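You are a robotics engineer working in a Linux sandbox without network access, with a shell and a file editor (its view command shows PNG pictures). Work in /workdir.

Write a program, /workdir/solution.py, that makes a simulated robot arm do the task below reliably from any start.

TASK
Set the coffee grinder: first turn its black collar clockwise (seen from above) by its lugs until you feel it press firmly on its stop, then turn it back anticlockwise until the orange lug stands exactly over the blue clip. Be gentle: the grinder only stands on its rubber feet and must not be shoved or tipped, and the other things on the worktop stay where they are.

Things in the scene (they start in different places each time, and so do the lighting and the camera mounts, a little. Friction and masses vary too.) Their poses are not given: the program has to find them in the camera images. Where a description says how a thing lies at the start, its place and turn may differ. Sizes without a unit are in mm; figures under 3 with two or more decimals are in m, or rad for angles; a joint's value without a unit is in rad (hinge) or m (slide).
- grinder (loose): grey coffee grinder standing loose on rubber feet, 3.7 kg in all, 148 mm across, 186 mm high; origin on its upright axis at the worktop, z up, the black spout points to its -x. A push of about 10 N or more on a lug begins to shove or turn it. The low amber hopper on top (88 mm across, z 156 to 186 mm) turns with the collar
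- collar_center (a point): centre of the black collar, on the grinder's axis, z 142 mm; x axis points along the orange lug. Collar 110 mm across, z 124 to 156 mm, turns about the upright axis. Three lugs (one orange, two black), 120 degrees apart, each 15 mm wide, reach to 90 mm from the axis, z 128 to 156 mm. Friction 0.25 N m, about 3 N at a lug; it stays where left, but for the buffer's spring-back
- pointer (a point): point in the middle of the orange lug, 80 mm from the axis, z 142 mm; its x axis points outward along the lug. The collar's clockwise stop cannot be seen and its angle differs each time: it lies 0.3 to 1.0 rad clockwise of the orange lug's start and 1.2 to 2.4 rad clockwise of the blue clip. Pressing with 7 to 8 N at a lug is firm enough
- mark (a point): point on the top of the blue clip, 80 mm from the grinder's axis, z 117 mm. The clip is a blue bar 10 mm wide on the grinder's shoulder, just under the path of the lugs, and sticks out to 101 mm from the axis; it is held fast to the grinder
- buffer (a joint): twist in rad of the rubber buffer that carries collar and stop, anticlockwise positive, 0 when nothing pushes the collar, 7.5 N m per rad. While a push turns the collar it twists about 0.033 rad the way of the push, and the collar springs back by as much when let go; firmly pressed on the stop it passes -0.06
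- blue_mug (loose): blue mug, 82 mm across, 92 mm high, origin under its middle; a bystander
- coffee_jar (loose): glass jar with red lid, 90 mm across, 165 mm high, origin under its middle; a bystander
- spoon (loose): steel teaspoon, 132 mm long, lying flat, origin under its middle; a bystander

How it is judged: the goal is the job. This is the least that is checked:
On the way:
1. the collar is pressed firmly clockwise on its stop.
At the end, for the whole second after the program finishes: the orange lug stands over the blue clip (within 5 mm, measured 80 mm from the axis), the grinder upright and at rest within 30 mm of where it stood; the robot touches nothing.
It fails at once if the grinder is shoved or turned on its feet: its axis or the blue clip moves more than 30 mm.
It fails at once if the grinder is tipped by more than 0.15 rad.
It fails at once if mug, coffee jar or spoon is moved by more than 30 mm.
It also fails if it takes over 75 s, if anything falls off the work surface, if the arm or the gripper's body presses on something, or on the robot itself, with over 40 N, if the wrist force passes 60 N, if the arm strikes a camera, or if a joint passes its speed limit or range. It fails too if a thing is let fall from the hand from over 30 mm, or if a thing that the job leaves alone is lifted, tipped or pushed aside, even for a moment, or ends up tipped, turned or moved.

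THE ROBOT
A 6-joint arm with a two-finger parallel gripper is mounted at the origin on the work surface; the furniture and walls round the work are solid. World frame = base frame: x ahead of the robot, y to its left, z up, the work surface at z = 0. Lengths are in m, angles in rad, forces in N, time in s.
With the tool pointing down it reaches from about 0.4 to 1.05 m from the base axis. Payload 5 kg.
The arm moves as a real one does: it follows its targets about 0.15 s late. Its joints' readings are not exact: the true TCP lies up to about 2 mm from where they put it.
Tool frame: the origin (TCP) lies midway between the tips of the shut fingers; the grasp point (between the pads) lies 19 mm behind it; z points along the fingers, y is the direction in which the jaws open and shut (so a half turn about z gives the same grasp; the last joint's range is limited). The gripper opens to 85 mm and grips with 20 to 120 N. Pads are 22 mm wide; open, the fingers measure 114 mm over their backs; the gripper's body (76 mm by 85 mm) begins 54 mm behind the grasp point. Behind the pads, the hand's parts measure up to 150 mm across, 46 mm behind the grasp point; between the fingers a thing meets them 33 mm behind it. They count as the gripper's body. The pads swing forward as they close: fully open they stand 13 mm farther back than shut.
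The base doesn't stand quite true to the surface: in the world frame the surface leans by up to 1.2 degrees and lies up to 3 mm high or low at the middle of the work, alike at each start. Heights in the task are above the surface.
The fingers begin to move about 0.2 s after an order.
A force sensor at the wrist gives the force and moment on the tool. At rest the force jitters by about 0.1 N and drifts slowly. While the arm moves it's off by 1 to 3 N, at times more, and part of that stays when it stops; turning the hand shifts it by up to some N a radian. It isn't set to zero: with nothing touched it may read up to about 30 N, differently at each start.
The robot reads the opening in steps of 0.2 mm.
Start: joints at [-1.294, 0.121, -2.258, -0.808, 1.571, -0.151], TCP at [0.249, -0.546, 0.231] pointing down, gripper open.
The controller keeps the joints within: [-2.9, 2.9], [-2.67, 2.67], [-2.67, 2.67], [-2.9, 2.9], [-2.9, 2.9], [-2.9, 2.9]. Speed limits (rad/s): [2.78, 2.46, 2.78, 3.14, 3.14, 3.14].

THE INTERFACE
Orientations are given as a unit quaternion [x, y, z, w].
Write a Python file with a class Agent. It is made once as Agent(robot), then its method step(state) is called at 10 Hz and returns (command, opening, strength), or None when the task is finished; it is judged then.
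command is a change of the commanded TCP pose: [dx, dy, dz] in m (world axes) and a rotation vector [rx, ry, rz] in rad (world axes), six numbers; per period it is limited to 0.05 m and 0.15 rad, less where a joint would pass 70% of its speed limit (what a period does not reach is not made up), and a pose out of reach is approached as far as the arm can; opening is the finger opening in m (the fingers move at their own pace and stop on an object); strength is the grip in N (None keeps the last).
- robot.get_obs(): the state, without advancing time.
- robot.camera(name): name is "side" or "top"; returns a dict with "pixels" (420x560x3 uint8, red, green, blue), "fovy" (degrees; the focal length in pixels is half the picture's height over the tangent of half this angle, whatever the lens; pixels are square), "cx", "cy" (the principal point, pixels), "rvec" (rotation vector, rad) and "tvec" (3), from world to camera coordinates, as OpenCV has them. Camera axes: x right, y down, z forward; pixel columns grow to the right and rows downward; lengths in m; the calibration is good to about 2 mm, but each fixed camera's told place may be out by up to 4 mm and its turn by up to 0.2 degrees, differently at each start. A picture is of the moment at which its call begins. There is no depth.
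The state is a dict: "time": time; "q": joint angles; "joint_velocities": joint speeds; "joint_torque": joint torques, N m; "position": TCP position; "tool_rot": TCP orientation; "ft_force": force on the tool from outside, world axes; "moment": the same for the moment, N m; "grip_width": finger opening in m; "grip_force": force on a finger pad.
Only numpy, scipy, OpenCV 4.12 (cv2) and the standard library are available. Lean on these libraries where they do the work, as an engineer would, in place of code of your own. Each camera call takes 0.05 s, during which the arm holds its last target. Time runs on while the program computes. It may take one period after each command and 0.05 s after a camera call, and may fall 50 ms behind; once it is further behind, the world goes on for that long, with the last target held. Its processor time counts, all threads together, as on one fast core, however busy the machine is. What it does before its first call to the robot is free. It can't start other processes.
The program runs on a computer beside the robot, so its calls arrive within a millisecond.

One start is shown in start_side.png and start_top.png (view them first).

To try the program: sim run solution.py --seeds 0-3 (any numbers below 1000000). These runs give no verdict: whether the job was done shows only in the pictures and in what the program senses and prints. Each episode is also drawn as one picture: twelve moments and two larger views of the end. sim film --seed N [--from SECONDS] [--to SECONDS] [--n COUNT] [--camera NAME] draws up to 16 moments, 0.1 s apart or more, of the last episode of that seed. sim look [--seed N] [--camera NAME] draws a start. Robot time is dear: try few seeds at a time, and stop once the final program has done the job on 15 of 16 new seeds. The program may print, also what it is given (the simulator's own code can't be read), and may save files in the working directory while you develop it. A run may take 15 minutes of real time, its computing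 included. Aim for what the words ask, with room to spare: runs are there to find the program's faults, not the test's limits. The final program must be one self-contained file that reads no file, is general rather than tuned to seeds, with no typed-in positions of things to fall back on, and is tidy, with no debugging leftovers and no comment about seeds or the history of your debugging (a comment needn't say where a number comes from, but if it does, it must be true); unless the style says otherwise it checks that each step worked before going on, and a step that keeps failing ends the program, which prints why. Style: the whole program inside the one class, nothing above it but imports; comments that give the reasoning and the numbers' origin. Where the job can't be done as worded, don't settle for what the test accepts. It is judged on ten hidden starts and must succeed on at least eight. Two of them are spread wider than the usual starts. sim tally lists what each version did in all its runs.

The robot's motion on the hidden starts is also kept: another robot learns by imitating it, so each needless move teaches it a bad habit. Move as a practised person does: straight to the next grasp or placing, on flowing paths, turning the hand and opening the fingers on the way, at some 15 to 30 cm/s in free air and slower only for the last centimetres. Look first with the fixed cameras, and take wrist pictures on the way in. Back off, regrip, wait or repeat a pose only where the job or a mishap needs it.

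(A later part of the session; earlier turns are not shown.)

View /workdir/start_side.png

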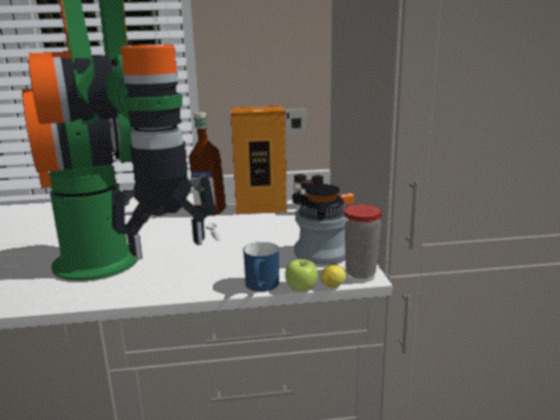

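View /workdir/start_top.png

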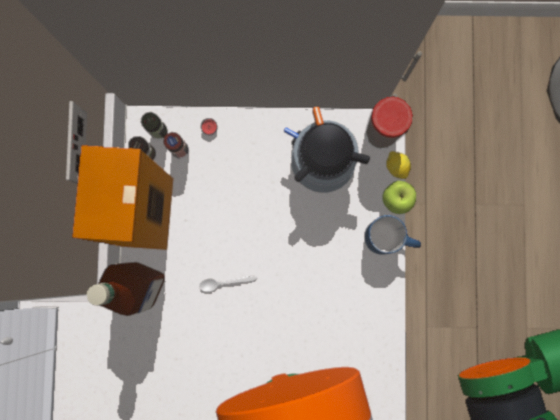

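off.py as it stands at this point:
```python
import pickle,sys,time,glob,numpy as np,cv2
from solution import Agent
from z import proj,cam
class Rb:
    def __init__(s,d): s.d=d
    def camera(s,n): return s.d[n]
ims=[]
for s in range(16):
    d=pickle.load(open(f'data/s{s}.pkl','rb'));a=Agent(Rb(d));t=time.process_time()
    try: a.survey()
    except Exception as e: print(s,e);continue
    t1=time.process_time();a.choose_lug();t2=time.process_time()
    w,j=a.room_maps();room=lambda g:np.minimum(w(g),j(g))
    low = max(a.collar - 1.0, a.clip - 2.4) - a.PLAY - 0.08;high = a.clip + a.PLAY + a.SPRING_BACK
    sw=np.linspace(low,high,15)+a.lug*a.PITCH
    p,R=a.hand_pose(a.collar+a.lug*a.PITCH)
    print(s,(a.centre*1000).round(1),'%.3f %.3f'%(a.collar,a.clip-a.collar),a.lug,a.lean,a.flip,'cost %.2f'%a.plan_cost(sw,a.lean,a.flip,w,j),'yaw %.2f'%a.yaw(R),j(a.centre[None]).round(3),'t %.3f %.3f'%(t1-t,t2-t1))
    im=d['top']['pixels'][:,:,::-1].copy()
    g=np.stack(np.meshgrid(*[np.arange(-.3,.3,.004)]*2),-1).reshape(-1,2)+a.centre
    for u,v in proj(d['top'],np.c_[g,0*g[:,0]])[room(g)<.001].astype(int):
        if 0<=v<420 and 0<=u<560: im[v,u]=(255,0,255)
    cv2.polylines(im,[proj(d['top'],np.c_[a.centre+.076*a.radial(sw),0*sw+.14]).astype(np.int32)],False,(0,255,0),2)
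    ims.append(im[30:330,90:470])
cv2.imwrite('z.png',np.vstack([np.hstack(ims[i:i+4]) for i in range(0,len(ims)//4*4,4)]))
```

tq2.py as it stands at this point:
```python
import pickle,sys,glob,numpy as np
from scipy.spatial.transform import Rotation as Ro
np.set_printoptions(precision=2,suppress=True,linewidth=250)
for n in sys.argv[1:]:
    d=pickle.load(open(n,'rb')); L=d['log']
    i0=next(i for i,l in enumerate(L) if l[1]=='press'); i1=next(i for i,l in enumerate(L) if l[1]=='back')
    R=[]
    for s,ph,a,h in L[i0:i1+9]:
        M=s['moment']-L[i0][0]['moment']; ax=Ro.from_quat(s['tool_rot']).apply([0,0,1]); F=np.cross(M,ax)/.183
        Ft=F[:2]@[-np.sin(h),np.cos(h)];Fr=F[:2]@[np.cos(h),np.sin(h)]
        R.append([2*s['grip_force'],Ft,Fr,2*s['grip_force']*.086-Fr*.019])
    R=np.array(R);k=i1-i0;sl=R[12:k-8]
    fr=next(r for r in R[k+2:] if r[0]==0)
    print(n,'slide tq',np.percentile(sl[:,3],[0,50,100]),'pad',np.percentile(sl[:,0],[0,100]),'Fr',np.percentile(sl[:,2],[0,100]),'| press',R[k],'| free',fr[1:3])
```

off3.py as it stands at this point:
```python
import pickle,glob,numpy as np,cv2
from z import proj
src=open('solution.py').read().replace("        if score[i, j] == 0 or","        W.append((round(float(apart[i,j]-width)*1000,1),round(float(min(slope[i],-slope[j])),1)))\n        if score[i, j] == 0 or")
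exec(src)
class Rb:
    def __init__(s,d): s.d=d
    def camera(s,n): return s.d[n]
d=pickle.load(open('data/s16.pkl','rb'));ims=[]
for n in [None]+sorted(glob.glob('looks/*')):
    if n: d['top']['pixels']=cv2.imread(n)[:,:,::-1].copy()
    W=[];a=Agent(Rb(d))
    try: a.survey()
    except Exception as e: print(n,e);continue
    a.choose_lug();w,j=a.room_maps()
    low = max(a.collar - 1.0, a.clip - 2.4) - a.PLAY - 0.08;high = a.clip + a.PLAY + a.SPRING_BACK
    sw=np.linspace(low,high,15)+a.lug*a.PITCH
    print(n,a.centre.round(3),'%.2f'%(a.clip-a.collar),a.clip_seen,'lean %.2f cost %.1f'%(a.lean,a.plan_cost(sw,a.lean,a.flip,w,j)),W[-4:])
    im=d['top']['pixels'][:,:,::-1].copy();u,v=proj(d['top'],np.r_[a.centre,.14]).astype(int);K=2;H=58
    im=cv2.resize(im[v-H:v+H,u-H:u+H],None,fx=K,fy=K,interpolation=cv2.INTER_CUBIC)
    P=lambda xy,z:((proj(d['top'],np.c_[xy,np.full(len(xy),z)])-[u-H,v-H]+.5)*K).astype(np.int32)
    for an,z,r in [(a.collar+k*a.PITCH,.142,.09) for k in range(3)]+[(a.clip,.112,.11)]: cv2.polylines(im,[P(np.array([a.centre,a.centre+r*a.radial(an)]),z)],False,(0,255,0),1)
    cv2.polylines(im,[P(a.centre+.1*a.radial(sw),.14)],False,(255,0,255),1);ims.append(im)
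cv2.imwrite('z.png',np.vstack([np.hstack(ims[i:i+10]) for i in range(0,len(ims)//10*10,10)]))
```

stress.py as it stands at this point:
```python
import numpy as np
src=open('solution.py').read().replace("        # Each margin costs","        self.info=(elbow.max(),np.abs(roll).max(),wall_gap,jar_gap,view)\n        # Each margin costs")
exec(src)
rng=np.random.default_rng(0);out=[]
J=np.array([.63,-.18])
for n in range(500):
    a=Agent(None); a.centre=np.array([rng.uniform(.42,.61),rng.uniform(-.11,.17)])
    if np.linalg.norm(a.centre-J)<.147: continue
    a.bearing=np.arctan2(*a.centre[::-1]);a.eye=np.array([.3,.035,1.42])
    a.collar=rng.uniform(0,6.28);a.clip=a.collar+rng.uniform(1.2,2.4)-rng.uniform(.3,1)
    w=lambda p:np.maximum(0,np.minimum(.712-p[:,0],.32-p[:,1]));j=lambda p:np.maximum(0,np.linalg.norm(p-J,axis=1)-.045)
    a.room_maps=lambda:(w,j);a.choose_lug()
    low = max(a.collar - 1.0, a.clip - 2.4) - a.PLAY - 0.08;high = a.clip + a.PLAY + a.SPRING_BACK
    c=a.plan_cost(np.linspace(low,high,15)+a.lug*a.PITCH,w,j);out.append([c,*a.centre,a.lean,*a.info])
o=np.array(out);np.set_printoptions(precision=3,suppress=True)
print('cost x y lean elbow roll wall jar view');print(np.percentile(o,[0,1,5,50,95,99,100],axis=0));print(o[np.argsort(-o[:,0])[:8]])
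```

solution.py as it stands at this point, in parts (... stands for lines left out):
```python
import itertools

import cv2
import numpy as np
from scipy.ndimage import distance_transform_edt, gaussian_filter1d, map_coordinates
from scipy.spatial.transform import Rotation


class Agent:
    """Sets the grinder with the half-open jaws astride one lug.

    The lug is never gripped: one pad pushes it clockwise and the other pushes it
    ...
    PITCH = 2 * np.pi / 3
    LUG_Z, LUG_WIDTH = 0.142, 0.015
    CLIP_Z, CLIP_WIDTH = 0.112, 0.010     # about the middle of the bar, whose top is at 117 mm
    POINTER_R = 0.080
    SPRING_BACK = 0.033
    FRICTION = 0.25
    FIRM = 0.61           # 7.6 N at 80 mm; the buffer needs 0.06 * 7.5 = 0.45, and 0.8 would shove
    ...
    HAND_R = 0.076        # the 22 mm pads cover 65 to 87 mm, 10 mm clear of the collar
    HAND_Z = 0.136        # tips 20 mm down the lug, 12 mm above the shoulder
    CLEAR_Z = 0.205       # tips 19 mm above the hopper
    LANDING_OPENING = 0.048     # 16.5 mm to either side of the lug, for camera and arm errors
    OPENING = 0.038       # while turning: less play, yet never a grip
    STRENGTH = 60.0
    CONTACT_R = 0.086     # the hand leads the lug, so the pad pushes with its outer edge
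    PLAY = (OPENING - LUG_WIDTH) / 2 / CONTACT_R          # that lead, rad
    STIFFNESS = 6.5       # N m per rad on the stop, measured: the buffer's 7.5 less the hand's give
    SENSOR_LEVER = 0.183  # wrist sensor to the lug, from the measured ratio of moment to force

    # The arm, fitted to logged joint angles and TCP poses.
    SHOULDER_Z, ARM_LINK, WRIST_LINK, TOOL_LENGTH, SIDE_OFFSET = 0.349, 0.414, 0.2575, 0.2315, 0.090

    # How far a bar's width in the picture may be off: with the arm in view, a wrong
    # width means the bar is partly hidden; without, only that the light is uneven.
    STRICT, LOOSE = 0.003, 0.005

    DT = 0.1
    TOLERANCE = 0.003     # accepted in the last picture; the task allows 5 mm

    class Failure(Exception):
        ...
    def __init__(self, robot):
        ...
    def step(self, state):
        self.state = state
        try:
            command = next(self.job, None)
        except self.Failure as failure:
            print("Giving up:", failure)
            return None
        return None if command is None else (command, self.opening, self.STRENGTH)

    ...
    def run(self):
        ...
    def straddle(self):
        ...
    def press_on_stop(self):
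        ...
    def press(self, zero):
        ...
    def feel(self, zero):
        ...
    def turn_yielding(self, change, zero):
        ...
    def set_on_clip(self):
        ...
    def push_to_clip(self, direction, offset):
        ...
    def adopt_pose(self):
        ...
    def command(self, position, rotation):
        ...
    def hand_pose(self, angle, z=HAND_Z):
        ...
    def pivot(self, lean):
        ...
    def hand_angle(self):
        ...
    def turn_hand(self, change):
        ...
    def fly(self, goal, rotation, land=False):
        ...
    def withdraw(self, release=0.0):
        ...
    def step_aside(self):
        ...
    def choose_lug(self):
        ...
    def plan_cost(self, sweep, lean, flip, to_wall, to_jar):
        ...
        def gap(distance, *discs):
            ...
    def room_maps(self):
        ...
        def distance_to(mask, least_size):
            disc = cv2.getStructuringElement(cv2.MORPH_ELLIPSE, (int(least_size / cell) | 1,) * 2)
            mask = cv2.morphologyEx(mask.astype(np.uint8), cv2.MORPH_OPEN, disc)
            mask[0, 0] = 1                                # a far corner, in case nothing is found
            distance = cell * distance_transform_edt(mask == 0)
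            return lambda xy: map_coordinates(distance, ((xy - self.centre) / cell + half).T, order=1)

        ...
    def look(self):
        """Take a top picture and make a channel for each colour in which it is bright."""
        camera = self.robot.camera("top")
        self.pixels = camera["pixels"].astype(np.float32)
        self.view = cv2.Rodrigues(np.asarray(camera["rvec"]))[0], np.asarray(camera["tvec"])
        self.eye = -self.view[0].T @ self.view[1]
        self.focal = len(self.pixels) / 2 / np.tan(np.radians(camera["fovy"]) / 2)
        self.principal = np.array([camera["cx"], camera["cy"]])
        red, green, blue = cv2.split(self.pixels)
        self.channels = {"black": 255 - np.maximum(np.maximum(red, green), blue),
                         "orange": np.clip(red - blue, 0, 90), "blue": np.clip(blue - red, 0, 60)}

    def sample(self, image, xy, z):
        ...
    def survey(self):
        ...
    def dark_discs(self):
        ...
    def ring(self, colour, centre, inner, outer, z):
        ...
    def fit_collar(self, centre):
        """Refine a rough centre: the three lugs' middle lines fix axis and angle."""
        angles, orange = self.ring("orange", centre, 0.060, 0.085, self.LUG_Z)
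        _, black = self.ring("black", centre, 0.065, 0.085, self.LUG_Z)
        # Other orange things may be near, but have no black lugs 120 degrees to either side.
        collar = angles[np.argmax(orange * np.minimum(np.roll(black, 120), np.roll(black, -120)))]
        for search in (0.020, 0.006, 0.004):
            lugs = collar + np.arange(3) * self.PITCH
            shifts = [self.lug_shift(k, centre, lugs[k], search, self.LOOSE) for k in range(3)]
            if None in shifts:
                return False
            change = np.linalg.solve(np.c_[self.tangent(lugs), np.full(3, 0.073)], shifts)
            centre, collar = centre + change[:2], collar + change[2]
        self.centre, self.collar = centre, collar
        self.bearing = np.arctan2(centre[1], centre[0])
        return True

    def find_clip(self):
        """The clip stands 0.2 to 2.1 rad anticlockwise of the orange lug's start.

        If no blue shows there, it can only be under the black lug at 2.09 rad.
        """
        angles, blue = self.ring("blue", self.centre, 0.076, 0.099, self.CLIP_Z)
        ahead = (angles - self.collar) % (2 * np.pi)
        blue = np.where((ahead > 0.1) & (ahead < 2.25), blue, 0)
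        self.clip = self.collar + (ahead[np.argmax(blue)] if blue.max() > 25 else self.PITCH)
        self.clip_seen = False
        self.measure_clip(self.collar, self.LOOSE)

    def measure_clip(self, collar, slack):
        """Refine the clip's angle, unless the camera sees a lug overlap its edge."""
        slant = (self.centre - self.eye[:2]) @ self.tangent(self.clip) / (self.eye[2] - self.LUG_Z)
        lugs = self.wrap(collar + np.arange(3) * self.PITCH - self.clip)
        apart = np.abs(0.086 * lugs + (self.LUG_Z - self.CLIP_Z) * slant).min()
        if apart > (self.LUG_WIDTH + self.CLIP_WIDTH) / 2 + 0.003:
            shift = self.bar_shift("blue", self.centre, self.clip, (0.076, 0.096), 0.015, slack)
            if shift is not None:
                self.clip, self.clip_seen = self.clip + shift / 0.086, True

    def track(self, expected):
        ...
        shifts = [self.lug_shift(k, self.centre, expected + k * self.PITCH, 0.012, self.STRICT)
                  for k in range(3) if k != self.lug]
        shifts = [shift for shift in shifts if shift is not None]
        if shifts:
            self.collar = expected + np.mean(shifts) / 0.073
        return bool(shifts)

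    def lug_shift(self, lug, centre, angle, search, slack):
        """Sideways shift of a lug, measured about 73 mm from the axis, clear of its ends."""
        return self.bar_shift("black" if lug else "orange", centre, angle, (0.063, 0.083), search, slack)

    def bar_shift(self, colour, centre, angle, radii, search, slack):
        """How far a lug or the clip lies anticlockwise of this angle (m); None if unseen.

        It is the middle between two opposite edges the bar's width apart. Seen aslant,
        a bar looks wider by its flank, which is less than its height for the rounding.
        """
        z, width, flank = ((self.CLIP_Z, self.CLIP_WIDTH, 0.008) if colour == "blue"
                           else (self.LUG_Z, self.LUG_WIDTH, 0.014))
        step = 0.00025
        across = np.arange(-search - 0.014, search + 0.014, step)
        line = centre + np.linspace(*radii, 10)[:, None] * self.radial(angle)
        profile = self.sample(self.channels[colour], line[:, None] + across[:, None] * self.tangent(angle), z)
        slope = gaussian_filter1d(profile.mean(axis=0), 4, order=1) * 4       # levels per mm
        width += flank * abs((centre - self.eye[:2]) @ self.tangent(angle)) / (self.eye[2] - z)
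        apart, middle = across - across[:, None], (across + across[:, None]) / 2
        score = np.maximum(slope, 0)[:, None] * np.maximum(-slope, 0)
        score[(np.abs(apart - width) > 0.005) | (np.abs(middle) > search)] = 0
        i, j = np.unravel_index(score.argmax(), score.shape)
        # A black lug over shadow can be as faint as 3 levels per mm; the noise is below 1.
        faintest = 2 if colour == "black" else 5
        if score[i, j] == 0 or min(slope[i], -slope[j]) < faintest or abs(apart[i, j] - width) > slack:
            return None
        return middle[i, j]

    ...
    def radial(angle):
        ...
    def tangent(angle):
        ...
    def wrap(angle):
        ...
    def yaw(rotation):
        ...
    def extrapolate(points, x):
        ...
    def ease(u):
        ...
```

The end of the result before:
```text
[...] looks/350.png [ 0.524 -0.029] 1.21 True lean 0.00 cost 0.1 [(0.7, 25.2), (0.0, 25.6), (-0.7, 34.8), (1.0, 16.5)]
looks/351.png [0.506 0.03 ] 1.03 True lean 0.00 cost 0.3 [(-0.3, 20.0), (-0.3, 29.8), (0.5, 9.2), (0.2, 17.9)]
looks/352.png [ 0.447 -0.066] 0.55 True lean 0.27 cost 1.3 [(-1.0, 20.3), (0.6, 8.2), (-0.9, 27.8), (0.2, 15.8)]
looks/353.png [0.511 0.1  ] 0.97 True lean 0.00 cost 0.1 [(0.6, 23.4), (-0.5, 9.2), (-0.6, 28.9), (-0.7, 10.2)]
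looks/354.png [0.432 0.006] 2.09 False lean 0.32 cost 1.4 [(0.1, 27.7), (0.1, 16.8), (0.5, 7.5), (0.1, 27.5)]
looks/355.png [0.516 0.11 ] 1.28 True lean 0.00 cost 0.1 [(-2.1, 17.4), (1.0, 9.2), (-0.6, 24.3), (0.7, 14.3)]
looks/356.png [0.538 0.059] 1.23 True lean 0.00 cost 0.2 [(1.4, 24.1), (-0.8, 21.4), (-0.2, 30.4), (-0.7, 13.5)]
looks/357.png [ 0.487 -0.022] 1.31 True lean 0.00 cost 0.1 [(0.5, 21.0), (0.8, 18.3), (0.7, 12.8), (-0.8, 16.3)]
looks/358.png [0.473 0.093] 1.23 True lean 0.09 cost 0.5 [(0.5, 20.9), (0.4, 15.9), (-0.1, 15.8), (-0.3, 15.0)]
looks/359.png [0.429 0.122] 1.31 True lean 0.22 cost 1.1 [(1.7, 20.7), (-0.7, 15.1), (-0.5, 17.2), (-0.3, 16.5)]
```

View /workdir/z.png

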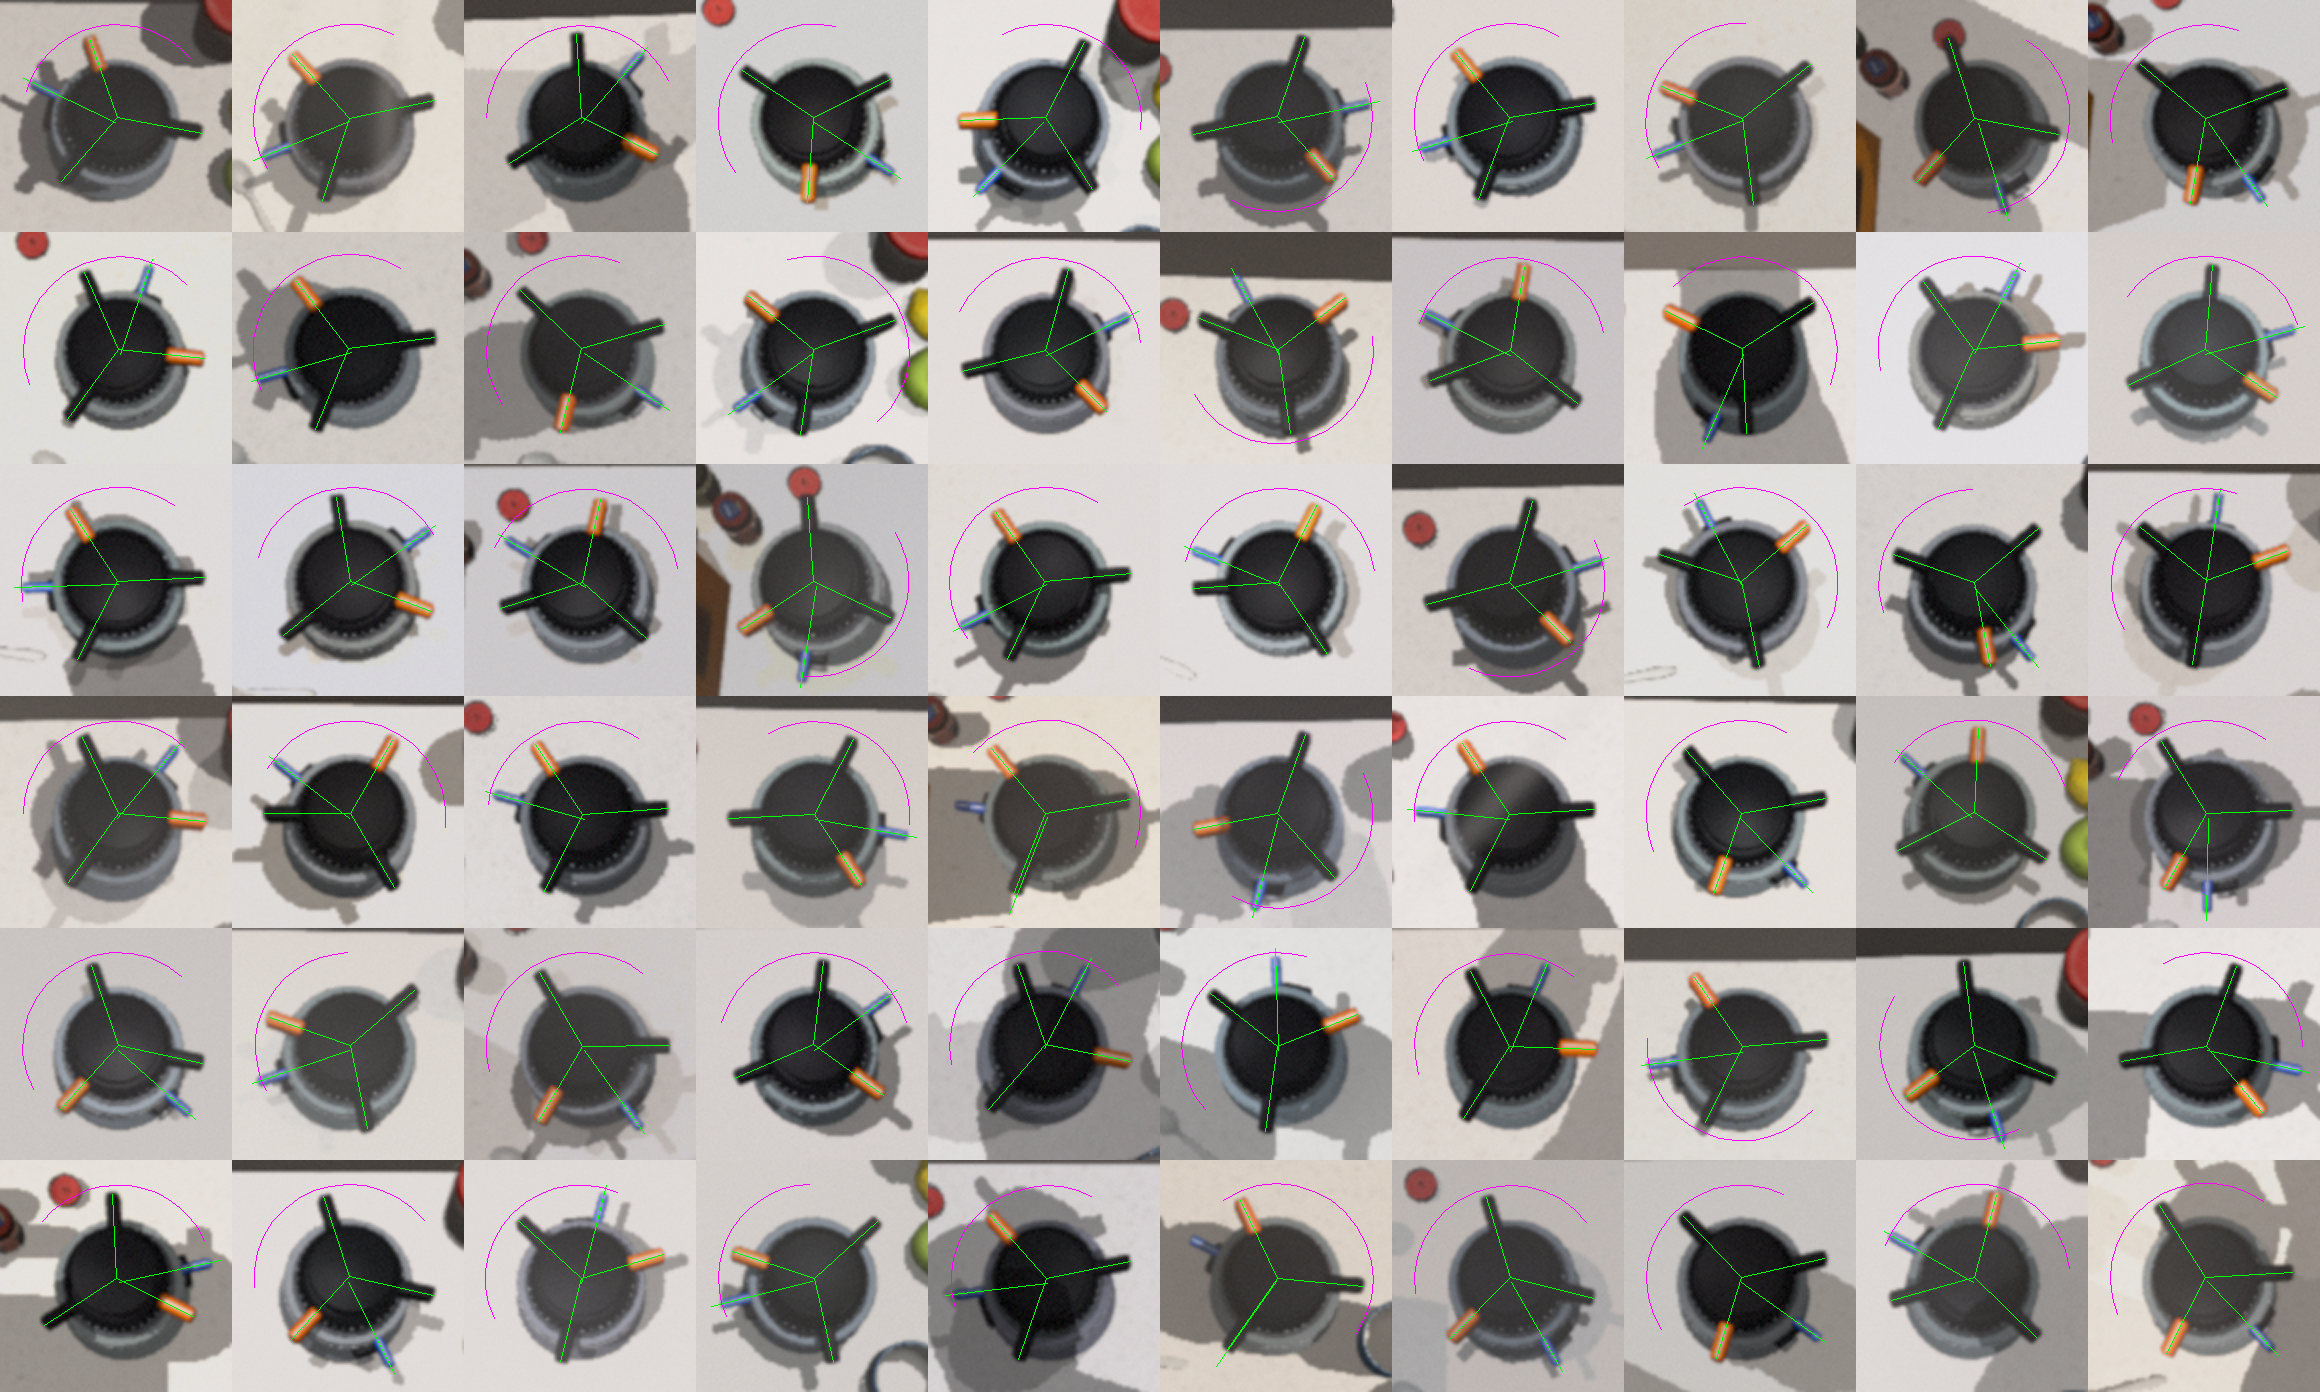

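```bash
cd /workdir; python3 off3.py > before.txt; python3 - <<'E'
s=open('solution.py').read()
def rep(a,b):
    global s
    assert s.count(a)==1,a
    s=s.replace(a,b)
rep('''        self.pixels = camera["pixels"].astype(np.float32)
''','''        self.pixels = camera["pixels"].astype(np.float32)
        # The brightest fifth of the picture is white worktop, which shows the light's tint.
        sparse = self.pixels[::6, ::6].reshape(-1, 3)
        white = np.median(sparse[sparse.min(axis=1) >= np.percentile(sparse.min(axis=1), 80)], axis=0)
        self.pixels *= white.mean() / white
''')
rep('''        blue = np.where((ahead > 0.1) & (ahead < 2.25), blue, 0)
''','''        blue = white_tophat(blue, 21, mode="wrap")        # narrow peaks, not the bluish grey body
        blue = np.where((ahead > 0.1) & (ahead < 2.25), blue, 0)
''')
rep("blue.max() > 25","blue.max() > 12")
rep("map_coordinates\n","map_coordinates, white_tophat\n")
i=s.index("    # How far a bar's width");j=s.index("    DT = 0.1")
s=s[:i]+'''    # What passes for a bar in a picture: (error in width, faintest edge in levels per mm).
    # With the arm in view a poor match may be a half-hidden bar or a part of the arm;
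    # without, it is only bad light: a black lug over shadow has edges of under 3 levels.
    STRICT, LOOSE = (0.003, 4.0), (0.005, 1.5)

'''+s[j:]
i=s.index("        # A black lug over shadow can");j=s.index("            return None\n        return middle")
s=s[:i]+'''        slack, faintest = limits
        if score[i, j] == 0 or min(slope[i], -slope[j]) < faintest or abs(apart[i, j] - width) > slack:
'''+s[j:]
s=s.replace("slack):","limits):").replace("0.015, slack)","0.015, limits)").replace("search, slack)","search, limits)")
rep('''        # Other orange things''','''        if orange.max() < 25:
            return False
        # Other orange things''')
open('solution.py','w').write(s)
d=open('dev.py').read().replace(",.003)",",s.STRICT)");open('dev.py','w').write(d)
E
sed -i 's/^    a.choose_lug();w/    an,bl=a.ring("blue",a.centre,.076,.099,.112);bl=white_tophat(bl,21,mode="wrap");far=abs(a.wrap(an-a.clip))>.25;W.append((round(float(bl[~far].max())),round(float(bl[far].max())),round(float(a.ring("orange",a.centre,.06,.085,.142)[1].max()))));a.choose_lug();w/' off3.py
python3 off3.py > after.txt; cat after.txt; paste <(cut -d' ' -f1- before.txt | grep -o '\] [0-9.]* [TF]') <(grep -o '\] [0-9.]* [TF]' after.txt) | awk '{d=$2-$5; if(d>.015||d<-.015)print NR,$0}'; python3 off.py | cut -c1-50
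```

```text
None [ 0.546 -0.061] 0.79 True lean 0.00 cost 0.1 [(0.9, 3.2), (0.2, 23.9), (-0.9, 14.0), (41, 1, 69)]
looks/300.png [0.451 0.039] 1.22 True lean 0.22 cost 1.1 [(0.9, 8.7), (0.2, 26.9), (-0.2, 15.6), (42, 0, 74)]
looks/301.png [0.557 0.044] 1.34 True lean -0.04 cost 0.3 [(-1.0, 33.0), (-0.1, 19.5), (-0.4, 15.4), (43, 1, 82)]
looks/302.png [0.515 0.105] 1.04 True lean 0.00 cost 0.2 [(-0.9, 31.6), (-1.2, 32.4), (0.1, 15.6), (43, 0, 77)]
looks/303.png [ 0.507 -0.057] 0.78 True lean 0.00 cost 0.1 [(0.9, 15.0), (-0.8, 34.7), (2.7, 15.0), (47, 2, 79)]
looks/304.png [0.545 0.101] 1.05 True lean 0.04 cost 0.4 [(-0.6, 26.4), (1.0, 21.5), (-1.6, 13.5), (39, 1, 65)]
looks/305.png [0.436 0.141] 1.17 True lean 0.14 cost 0.7 [(0.3, 21.7), (0.1, 25.1), (0.7, 15.3), (45, 2, 72)]
looks/306.png [0.4   0.103] 0.75 True lean 0.32 cost 1.4 [(0.4, 8.9), (-0.2, 24.7), (-0.6, 14.8), (41, 1, 67)]
looks/307.png [0.53  0.198] 1.04 True lean 0.00 cost 0.3 [(0.7, 8.8), (-0.3, 17.7), (-0.2, 10.8), (30, 1, 67)]
looks/308.png [0.484 0.169] 0.78 True lean -0.04 cost 0.5 [(-0.1, 20.5), (-0.8, 23.5), (1.7, 14.9), (45, 1, 77)]
looks/309.png [0.508 0.097] 1.36 True lean 0.00 cost 0.2 [(-1.4, 27.6), (-0.3, 22.8), (-0.3, 16.9), (44, 1, 78)]
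looks/310.png [0.424 0.129] 1.20 True lean 0.18 cost 0.9 [(-0.1, 17.9), (0.3, 26.0), (0.7, 15.4), (46, 1, 78)]
looks/311.png [0.483 0.15 ] 1.21 True lean 0.00 cost 0.2 [(0.0, 21.9), (-1.2, 28.1), (-0.6, 13.1), (37, 1, 78)]
looks/312.png [ 0.49  -0.065] 1.32 True lean 0.14 cost 0.8 [(0.8, 15.6), (-0.2, 36.0), (0.8, 14.6), (42, 2, 77)]
looks/313.png [0.522 0.05 ] 1.24 True lean 0.00 cost 0.1 [(-0.6, 24.8), (-0.1, 32.4), (-0.4, 15.9), (42, 2, 79)]
looks/314.png [0.572 0.079] 1.40 True lean 0.00 cost 0.2 [(0.2, 29.3), (2.0, 9.0), (-0.4, 14.6), (40, 0, 77)]
looks/315.png [0.535 0.02 ] 1.26 True lean 0.00 cost 0.1 [(1.0, 18.3), (1.0, 15.0), (-0.2, 15.8), (45, 0, 71)]
looks/316.png [0.578 0.075] 1.64 True lean 0.00 cost 0.2 [(-0.3, 10.4), (-0.4, 24.3), (0.8, 13.1), (40, 1, 84)]
looks/317.png [0.483 0.062] 0.99 True lean 0.00 cost 0.2 [(-0.0, 29.6), (-0.2, 11.7), (0.0, 16.1), (44, 0, 77)]
looks/318.png [0.515 0.033] 0.89 True lean 0.00 cost 0.1 [(-0.7, 25.6), (0.7, 12.3), (-0.1, 15.5), (44, 3, 71)]
looks/319.png [0.409 0.07 ] 1.03 True lean 0.22 cost 1.1 [(0.0, 15.6), (-0.2, 20.6), (0.7, 14.8), (46, 1, 75)]
looks/320.png [0.46  0.072] 0.98 True lean 0.00 cost 0.1 [(-0.6, 30.8), (0.2, 21.9), (-0.0, 15.5), (44, 0, 77)]
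looks/321.png [0.509 0.147] 1.23 True lean 0.00 cost 0.1 [(-0.2, 30.5), (0.5, 12.0), (-0.3, 15.6), (42, 1, 76)]
looks/322.png [0.51  0.178] 0.83 True lean 0.09 cost 0.6 [(0.9, 9.5), (0.6, 24.6), (-0.1, 15.7), (43, 0, 73)]
looks/323.png [0.439 0.082] 1.43 True lean 0.22 cost 1.2 [(-0.2, 14.7), (-0.3, 30.7), (0.5, 16.6), (45, 1, 75)]
looks/324.png [0.421 0.061] 1.63 True lean 0.22 cost 1.0 [(-1.0, 33.0), (-0.6, 18.8), (0.5, 16.9), (46, 1, 78)]
looks/325.png [0.56  0.115] 1.10 True lean 0.00 cost 0.2 [(-0.1, 27.7), (0.8, 23.7), (-0.8, 14.3), (43, 1, 75)]
looks/326.png [0.413 0.035] 1.32 True lean 0.36 cost 1.6 [(-0.4, 22.3), (-0.3, 16.3), (0.4, 16.4), (44, 1, 76)]
looks/327.png [0.506 0.018] 0.49 True lean 0.00 cost 0.2 [(-1.0, 31.6), (-0.8, 30.4), (0.3, 15.0), (42, 2, 73)]
looks/328.png [ 0.554 -0.003] 1.06 True lean 0.00 cost 0.2 [(-0.0, 24.6), (0.4, 10.1), (-0.0, 13.4), (41, 1, 80)]
looks/329.png [ 0.532 -0.014] 0.97 True lean -0.09 cost 0.5 [(0.1, 24.9), (1.9, 4.4), (-0.2, 14.6), (43, 1, 76)]
looks/330.png [ 0.532 -0.018] 1.42 True lean 0.00 cost 0.1 [(0.8, 18.5), (0.6, 13.4), (-0.6, 16.4), (44, 1, 76)]
looks/331.png [0.496 0.097] 0.70 True lean 0.00 cost 0.1 [(-0.9, 14.0), (-0.1, 19.7), (-0.7, 14.4), (40, 1, 74)]
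looks/332.png [0.529 0.066] 0.81 True lean 0.00 cost 0.1 [(-0.5, 27.7), (0.8, 22.8), (-0.4, 14.1), (43, 2, 73)]
looks/333.png [0.463 0.146] 0.74 True lean -0.04 cost 0.3 [(0.2, 13.6), (1.3, 9.0), (-0.2, 11.7), (30, 1, 73)]
looks/334.png [0.543 0.063] 1.13 True lean 0.09 cost 0.6 [(0.4, 10.9), (-0.7, 28.4), (1.9, 14.7), (44, 1, 73)]
looks/335.png [0.531 0.065] 0.89 True lean 0.00 cost 0.1 [(0.5, 10.1), (-0.2, 29.5), (0.3, 14.6), (46, 0, 78)]
looks/336.png [ 0.521 -0.017] 1.11 True lean 0.00 cost 0.2 [(-0.2, 33.5), (-0.6, 23.5), (0.8, 15.7), (44, 2, 78)]
looks/337.png [ 0.527 -0.078] 0.89 True lean 0.00 cost 0.1 [(1.7, 6.6), (-0.1, 16.2), (-1.3, 14.1), (41, 0, 69)]
looks/338.png [0.504 0.16 ] 0.48 True lean 0.00 cost 0.1 [(0.5, 15.5), (-0.6, 28.4), (0.2, 15.1), (43, 1, 76)]
looks/339.png [0.512 0.047] 1.57 True lean 0.00 cost 0.2 [(0.8, 21.2), (-0.1, 22.8), (0.5, 15.7), (45, 1, 72)]
looks/340.png [0.547 0.005] 0.67 True lean 0.00 cost 0.2 [(1.2, 10.5), (0.0, 18.4), (0.0, 14.4), (40, 1, 76)]
looks/341.png [0.461 0.13 ] 1.14 True lean 0.00 cost 0.2 [(1.0, 12.0), (-0.6, 24.1), (0.8, 15.4), (42, 1, 73)]
looks/342.png [0.541 0.05 ] 1.27 True lean 0.00 cost 0.1 [(-1.0, 29.6), (-0.7, 23.6), (-1.1, 15.2), (41, 3, 77)]
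looks/343.png [ 0.467 -0.017] 1.28 True lean 0.14 cost 0.7 [(-0.7, 20.5), (0.1, 9.0), (0.0, 13.0), (35, 2, 67)]
looks/344.png [0.463 0.081] 1.22 True lean 0.18 cost 0.9 [(-1.2, 34.8), (-0.3, 17.5), (1.0, 13.7), (45, 1, 80)]
looks/345.png [0.522 0.081] 1.22 True lean 0.00 cost 0.1 [(-0.3, 22.1), (-0.3, 18.9), (-0.3, 14.1), (41, 2, 83)]
looks/346.png [0.567 0.056] 1.10 True lean 0.00 cost 0.2 [(0.5, 11.0), (-0.1, 28.2), (0.0, 13.0), (42, 1, 76)]
looks/347.png [ 0.571 -0.041] 1.22 True lean 0.00 cost 0.2 [(-0.2, 19.8), (-1.2, 28.9), (1.8, 14.0), (45, 2, 77)]
looks/348.png [0.471 0.063] 0.66 True lean 0.04 cost 0.5 [(-1.0, 34.5), (0.4, 21.5), (1.4, 16.8), (48, 1, 80)]
looks/349.png [0.503 0.17 ] 0.69 True lean 0.00 cost 0.1 [(-1.1, 33.5), (-0.8, 21.2), (0.0, 15.9), (42, 1, 79)]
looks/350.png [ 0.524 -0.029] 1.21 True lean 0.00 cost 0.1 [(0.0, 25.3), (-0.7, 34.2), (1.5, 16.0), (47, 2, 77)]
looks/351.png [0.506 0.03 ] 1.03 True lean 0.00 cost 0.4 [(-0.3, 29.4), (0.5, 9.8), (0.7, 16.7), (45, 1, 77)]
looks/352.png [ 0.447 -0.066] 0.55 True lean 0.27 cost 1.3 [(0.6, 8.3), (-0.9, 27.3), (0.7, 14.8), (44, 1, 70)]
looks/353.png [0.511 0.1  ] 0.97 True lean 0.00 cost 0.1 [(-0.5, 9.2), (-0.6, 28.5), (-0.7, 10.1), (33, 1, 79)]
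looks/354.png [0.432 0.006] 0.67 True lean 0.09 cost 0.6 [(0.5, 7.9), (0.1, 26.4), (0.1, 9.7), (31, 1, 70)]
looks/355.png [0.516 0.11 ] 1.28 True lean 0.00 cost 0.1 [(1.0, 9.8), (-0.6, 23.5), (1.2, 13.8), (41, 3, 64)]
looks/356.png [0.538 0.059] 1.23 True lean 0.00 cost 0.2 [(-0.5, 21.2), (-0.2, 29.9), (-0.4, 13.8), (38, 1, 75)]
looks/357.png [ 0.488 -0.022] 1.31 True lean 0.00 cost 0.1 [(0.8, 18.5), (0.7, 13.1), (-0.3, 15.7), (45, 0, 75)]
looks/358.png [0.473 0.093] 1.23 True lean 0.09 cost 0.5 [(0.4, 15.9), (-0.1, 15.5), (0.2, 15.4), (39, 0, 81)]
looks/359.png [0.429 0.122] 1.31 True lean 0.22 cost 1.1 [(-0.4, 15.0), (-0.3, 17.0), (0.5, 14.8), (46, 1, 74)]
35 ] 2.09 F	] 0.74 T
56 ] 2.09 F	] 0.67 T
0 [544.8 123.8] 4.912 1.130 1 0.0 1 cost 0.15 yaw 
1 [464.6 119.8] 4.478 0.985 1 0.0 1 cost 0.11 yaw 
2 [448.5 -86.1] 5.546 1.440 0 0.135 1 cost 0.67 ya
3 [469.1 -36.5] 4.208 1.363 1 0.045 1 cost 0.45 ya
4 [588.3  33.8] 4.650 0.791 2 -0.045 0 cost 0.45 y
5 [564.2  -6. ] 0.178 1.415 1 0.0 0 cost 0.18 yaw 
6 [480.2  15.2] 3.893 0.820 1 0.0 1 cost 0.11 yaw 
7 [566.8  73.9] 3.808 1.839 2 0.0 0 cost 0.21 yaw 
8 [509.2  38.3] 5.677 0.892 0 0.0 1 cost 0.13 yaw 
9 [511.8 115.1] 3.396 0.995 1 0.045 1 cost 0.35 ya
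10 [548.8 111.4] 2.021 0.802 2 0.0 1 cost 0.11 yaw
11 [519.9  -4.1] 1.419 1.923 2 0.0 1 cost 0.13 yaw
12 [516.3  20.5] 3.353 0.965 1 0.0 1 cost 0.30 yaw
13 [598.  -28.4] 2.851 1.599 0 0.0 0 cost 0.17 yaw
14 [596.    1.1] 3.723 0.910 0 0.0 0 cost 0.17 yaw
15 [512.  144.3] 0.276 0.730 0 0.0 1 cost 0.10 yaw
```

```bash
cd /workdir; sed -i 's/rng.uniform(.42,.61),rng.uniform(-.11,.17)/rng.uniform(.385,.46),rng.uniform(-.11,.2)/; s/a.lug\*a.PITCH,w,j/a.lug*a.PITCH,a.lean,a.flip,w,j/' stress.py; python3 stress.py; rm logs/*; for s in 326 212 210; do sim run dev.py --seeds $s; done; python3 tq2.py logs/*
```

```text
cost x y lean elbow roll wall jar view
[[ 0.081  0.385 -0.11  -0.09   2.519  0.771 -0.006  0.045  0.052]
 [ 0.102  0.386 -0.108 -0.     2.571  0.852  0.011  0.054  0.064]
 [ 0.295  0.388 -0.097  0.043  2.575  1.057  0.024  0.071  0.076]
 [ 1.098  0.423  0.041  0.225  2.594  1.663  0.087  0.164  0.112]
 [ 5.715  0.456  0.179  0.36   2.629  2.364  0.126  0.281  0.133]
 [14.898  0.459  0.194  0.36   2.654  2.574  0.143  0.3    0.138]
 [34.505  0.46   0.199  0.36   2.682  2.86   0.153  0.31   0.139]]
[[34.505  0.388  0.193  0.315  2.65   2.31  -0.006  0.305  0.111]
 [26.042  0.387  0.197  0.36   2.636  1.901 -0.002  0.31   0.064]
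 [18.371  0.387  0.016  0.36   2.682  1.951  0.1    0.17   0.11 ]
 [18.309  0.43   0.192  0.225  2.62   2.171  0.002  0.284  0.116]
 [16.521  0.395  0.024  0.36   2.677  2.573  0.093  0.171  0.11 ]
 [14.881  0.413  0.178  0.09   2.636  1.704  0.007  0.28   0.124]
 [13.237  0.397 -0.04   0.36   2.668  2.05   0.092  0.129  0.099]
 [12.306  0.399  0.169  0.36   2.639  2.853  0.055  0.279  0.071]]
seed 326: ran (15.05 s)
  peaks (forces smoothed over 0.04 s; joint_speed as a share of its limit): {'wrist_N': 9.45, 'joint_speed': 0.29}
  printed:
    Pressed on the stop with 0.68 N m.
    press True [ 0.68 -2.31] give -1.7
    Set: the orange lug is -0.2 mm from the clip.
    seen at start True tracks [1, 0, 0, 0, 2]
    AUDIT t=12.8 lug 0 lean 0.36 ok True moved [-0.2 -0.2] err -0.3 mm; clip tip 0.0
    /workdir/logs/424_033.pkl
seed 326 drawn, picture: /workdir/pics/film_60_326.png
1 run
seed 212: ran (16.65 s)
  peaks (forces smoothed over 0.04 s; joint_speed as a share of its limit): {'wrist_N': 7.74, 'joint_speed': 0.29}
  printed:
    Pressed on the stop with 0.62 N m.
    press True [ 0.62 -0.48] give -0.9
    Set: the orange lug is +0.3 mm from the clip.
    seen at start True tracks [1, 1, 2, 2, 2]
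    AUDIT t=13.3 lug 0 lean 0.00 ok True moved [0.5 0.5] err 0.2 mm; clip tip None
    /workdir/logs/545_060.pkl
seed 212 drawn, picture: /workdir/pics/film_61_212.png
1 run
seed 210: ran (15.35 s)
  peaks (forces smoothed over 0.04 s; joint_speed as a share of its limit): {'wrist_N': 7.35, 'joint_speed': 0.3}
  printed:
    Pressed on the stop with 0.62 N m.
    press True [ 0.62 -3.09] give -3.7
    Set: the orange lug is +0.4 mm from the clip.
    seen at start True tracks [2, 2, 2, 2, 2]
    AUDIT t=12.2 lug 0 lean 0.00 ok True moved [0.6 0. ] err 0.1 mm; clip tip 0.8
    /workdir/logs/485_125.pkl
seed 210 drawn, picture: /workdir/pics/film_62_210.png
1 run
logs/424_033.pkl slide tq [0.29 0.29 0.3 ] pad [3.13 3.22] Fr [-1.55 -0.5 ] | press [ 6.74  8.89 -2.31  0.62] | free [ 0.61 -0.05]
logs/485_125.pkl slide tq [0.29 0.3  0.3 ] pad [2.74 2.81] Fr [-3.35 -2.8 ] | press [ 6.51  6.46 -3.09  0.62] | free [-0.07 -0.01]
logs/545_060.pkl slide tq [0.25 0.25 0.28] pad [2.55 3.41] Fr [-2.52  2.29] | press [ 7.1   6.69 -0.48  0.62] | free [-0.65  0.05]
```

```bash
cd /workdir; (sim run solution.py --seeds 500-507; sim run solution.py --seeds 508-515) | grep -v -e printed -e drawn | sed 's/peaks.*limit)://'; python3 - <<'E'
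import cv2,glob,numpy as np
ims=[]
for s in range(500,516):
    f=glob.glob(f'pics/film_*_{s}.png')
    if not f: ims.append(np.zeros((250,520,3),np.uint8));continue
    im=cv2.imread(f[-1])[675:]
    t=np.hstack([im[80:330,170:450],im[130:380,800:1040]]).copy(); cv2.putText(t,str(s),(5,20),0,.7,(0,255,0),2); ims.append(t)
cv2.imwrite('end.png',np.vstack([np.hstack(ims[i:i+4]) for i in range(0,16,4)]))
E
```

View /workdir/end.png

```text
seed 500: ran (13.55 s)
   {'wrist_N': 7.08, 'joint_speed': 0.29}
    Pressed on the stop with 0.59 N m.
    Set: the orange lug is +0.8 mm from the clip.
seed 501: ran (12.4 s)
   {'wrist_N': 9.01, 'joint_speed': 0.36}
    Pressed on the stop with 0.56 N m.
    Set: the orange lug is +0.0 mm from the clip.
seed 502: ran (14.06 s, 0.06 s of it while the program computed)
   {'wrist_N': 8.57, 'joint_speed': 0.31}
    Pressed on the stop with 0.61 N m.
    Set: the orange lug is +0.0 mm from the clip.
seed 503: ran (13.9 s)
   {'wrist_N': 7.76, 'joint_speed': 0.28}
    Pressed on the stop with 0.62 N m.
    Set: the orange lug is -0.3 mm from the clip.
seed 504: ran (14.65 s)
   {'wrist_N': 7.47, 'joint_speed': 0.29}
    Pressed on the stop with 0.61 N m.
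    Set: the orange lug is -0.4 mm from the clip.
seed 505: ran (13.0 s, 0.05 s of it while the program computed)
   {'wrist_N': 9.07, 'joint_speed': 0.3}
    Pressed on the stop with 0.61 N m.
    Set: the orange lug is +0.1 mm from the clip.
seed 506: ran (15.25 s)
   {'wrist_N': 8.0, 'joint_speed': 0.37}
    Pressed on the stop with 0.61 N m.
    Set: the orange lug is +0.3 mm from the clip.
seed 507: ran (13.0 s)
   {'wrist_N': 9.71, 'joint_speed': 0.3}
    Pressed on the stop with 0.65 N m.
    Set: the orange lug is -0.7 mm from the clip.
8 run
seed 508: ran (14.75 s)
   {'wrist_N': 7.39, 'joint_speed': 0.31}
    Pressed on the stop with 0.63 N m.
    Set: the orange lug is +0.2 mm from the clip.
seed 509: ran (11.65 s)
   {'wrist_N': 7.81, 'joint_speed': 0.28}
    Pressed on the stop with 0.63 N m.
    Set: the orange lug is -0.8 mm from the clip.
seed 510: ran (14.45 s)
   {'wrist_N': 9.28, 'joint_speed': 0.32}
    Pressed on the stop with 0.67 N m.
    Set: the orange lug is -0.1 mm from the clip.
seed 511: ran (12.1 s)
   {'wrist_N': 7.06, 'joint_speed': 0.29}
    Pressed on the stop with 0.59 N m.
    Set: the orange lug is +0.8 mm from the clip.
seed 512: ran (14.5 s)
   {'wrist_N': 7.22, 'joint_speed': 0.29}
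    Pressed on the stop with 0.60 N m.
    Set: the orange lug is +2.2 mm from the clip.
seed 513: ran (13.3 s)
   {'wrist_N': 7.23, 'joint_speed': 0.29}
    Pressed on the stop with 0.60 N m.
    Set: the orange lug is +0.1 mm from the clip.
seed 514: ran (14.05 s)
   {'wrist_N': 7.4, 'joint_speed': 0.31}
    Pressed on the stop with 0.57 N m.
    Set: the orange lug is +0.4 mm from the clip.
seed 515: ran (15.35 s)
   {'wrist_N': 7.45, 'joint_speed': 0.29}
    Pressed on the stop with 0.58 N m.
    Set: the orange lug is -0.7 mm from the clip.
8 run
```

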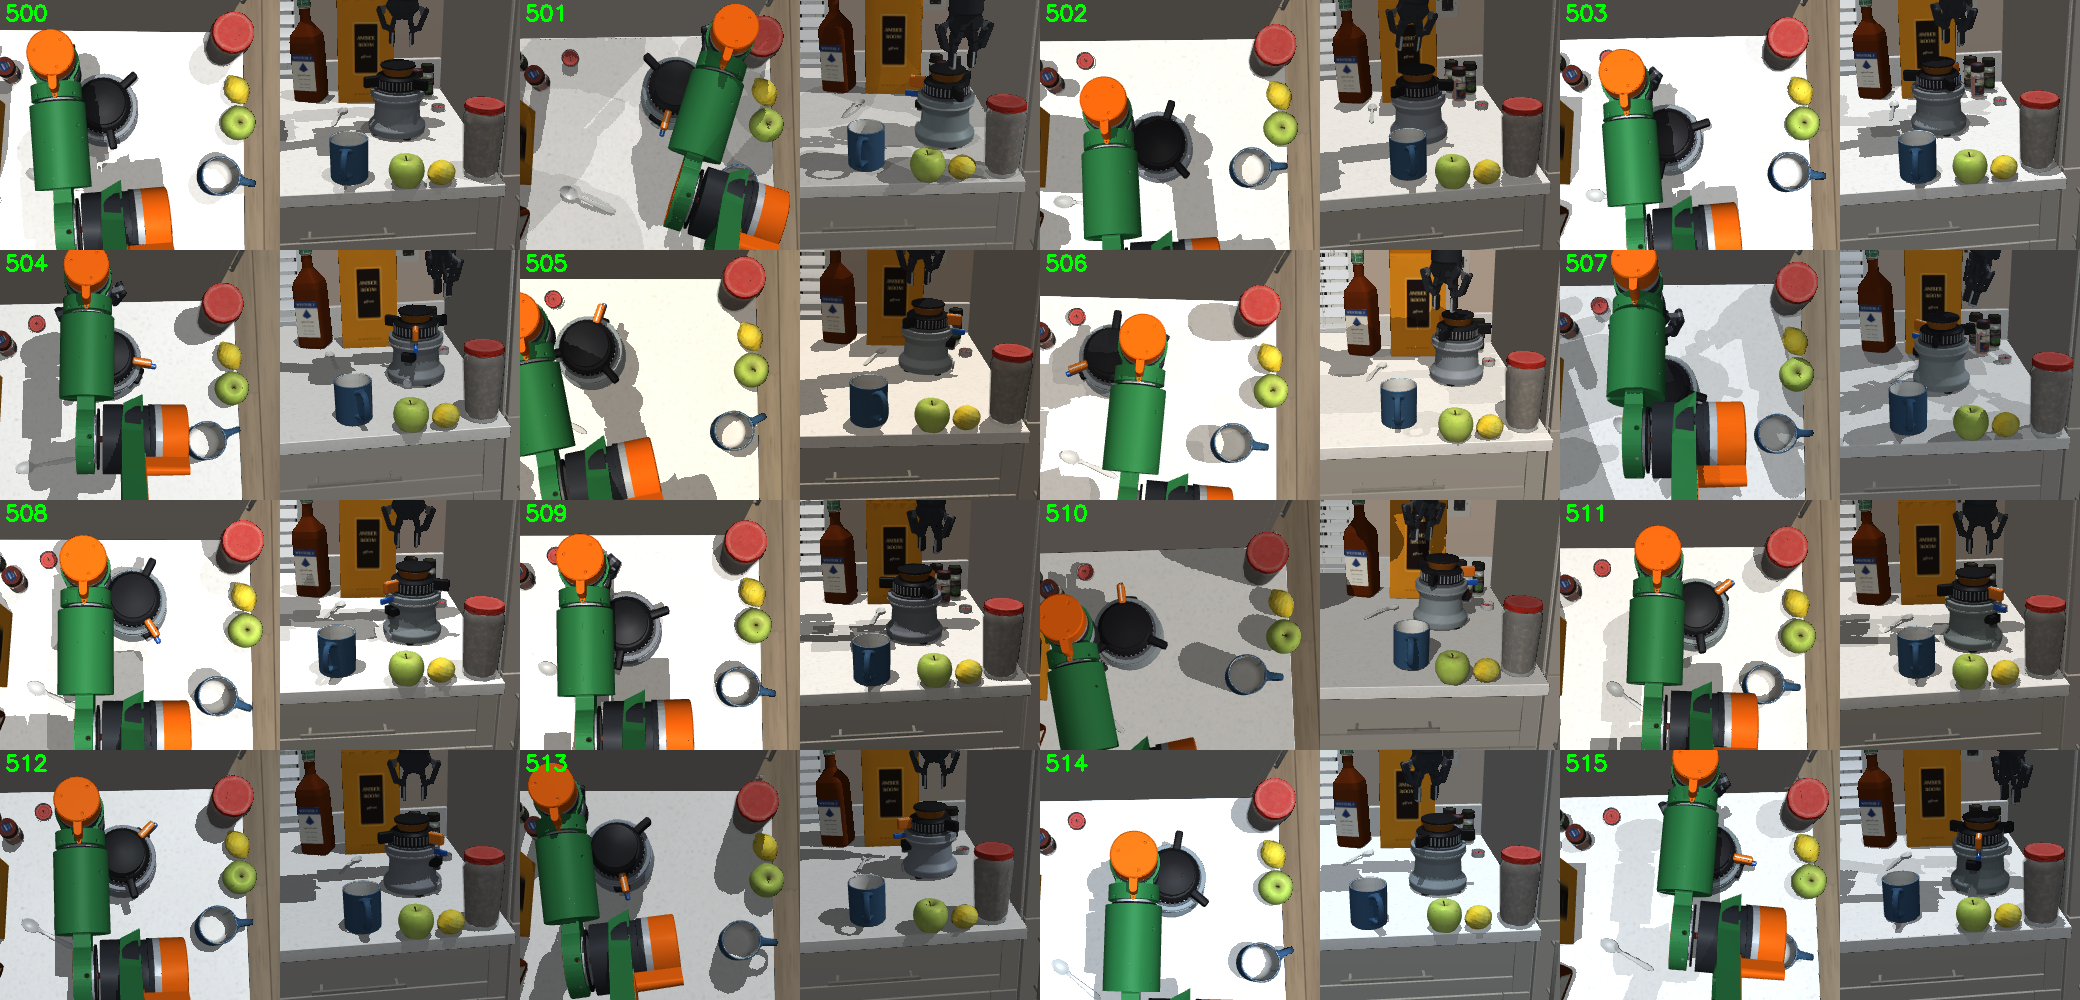

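```bash
cd /workdir; mkdir -p scratch; for f in *; do case $f in solution.py|start_*|pics|scratch) ;; *) mv $f scratch/;; esac; done; ls; sim tally | tail -8; grep -n -i -E "seed|debug|open\(" solution.py; head -8 solution.py
```

```text
pics
scratch
solution.py
start_side.png
start_top.png
version 7, fb.py: 1 runs, on seeds 4; peak wrist force 8 N, highest fall 0 mm, largest shift of a thing to be left alone 0 mm
version 8, fc.py: 1 runs, on seeds 8; peak wrist force 63 N, highest fall 0 mm, largest shift of a thing to be left alone 1 mm
version 9, fc.py: 1 runs, on seeds 8; peak wrist force 8 N, highest fall 0 mm, largest shift of a thing to be left alone 0 mm
version 10, solution.py: 8 runs, on seeds 100-107; peak wrist force 13 N, highest fall 0 mm, largest shift of a thing to be left alone 0 mm
version 11, dev.py: 4 runs, on seeds 100-101,104,210; peak wrist force 10 N, highest fall 0 mm, largest shift of a thing to be left alone 0 mm
version 12, solution.py: 16 runs, on seeds 200-215; peak wrist force 10 N, highest fall 0 mm, largest shift of a thing to be left alone 0 mm
version 13, dev.py: 3 runs, on seeds 210,212,326; peak wrist force 9 N, highest fall 0 mm, largest shift of a thing to be left alone 0 mm
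version 14, solution.py as it stands: 16 runs, on seeds 500-515; peak wrist force 10 N, highest fall 0 mm, largest shift of a thing to be left alone 0 mm
import itertools

import cv2
import numpy as np
from scipy.ndimage import distance_transform_edt, gaussian_filter1d, map_coordinates, white_tophat
from scipy.spatial.transform import Rotation
```

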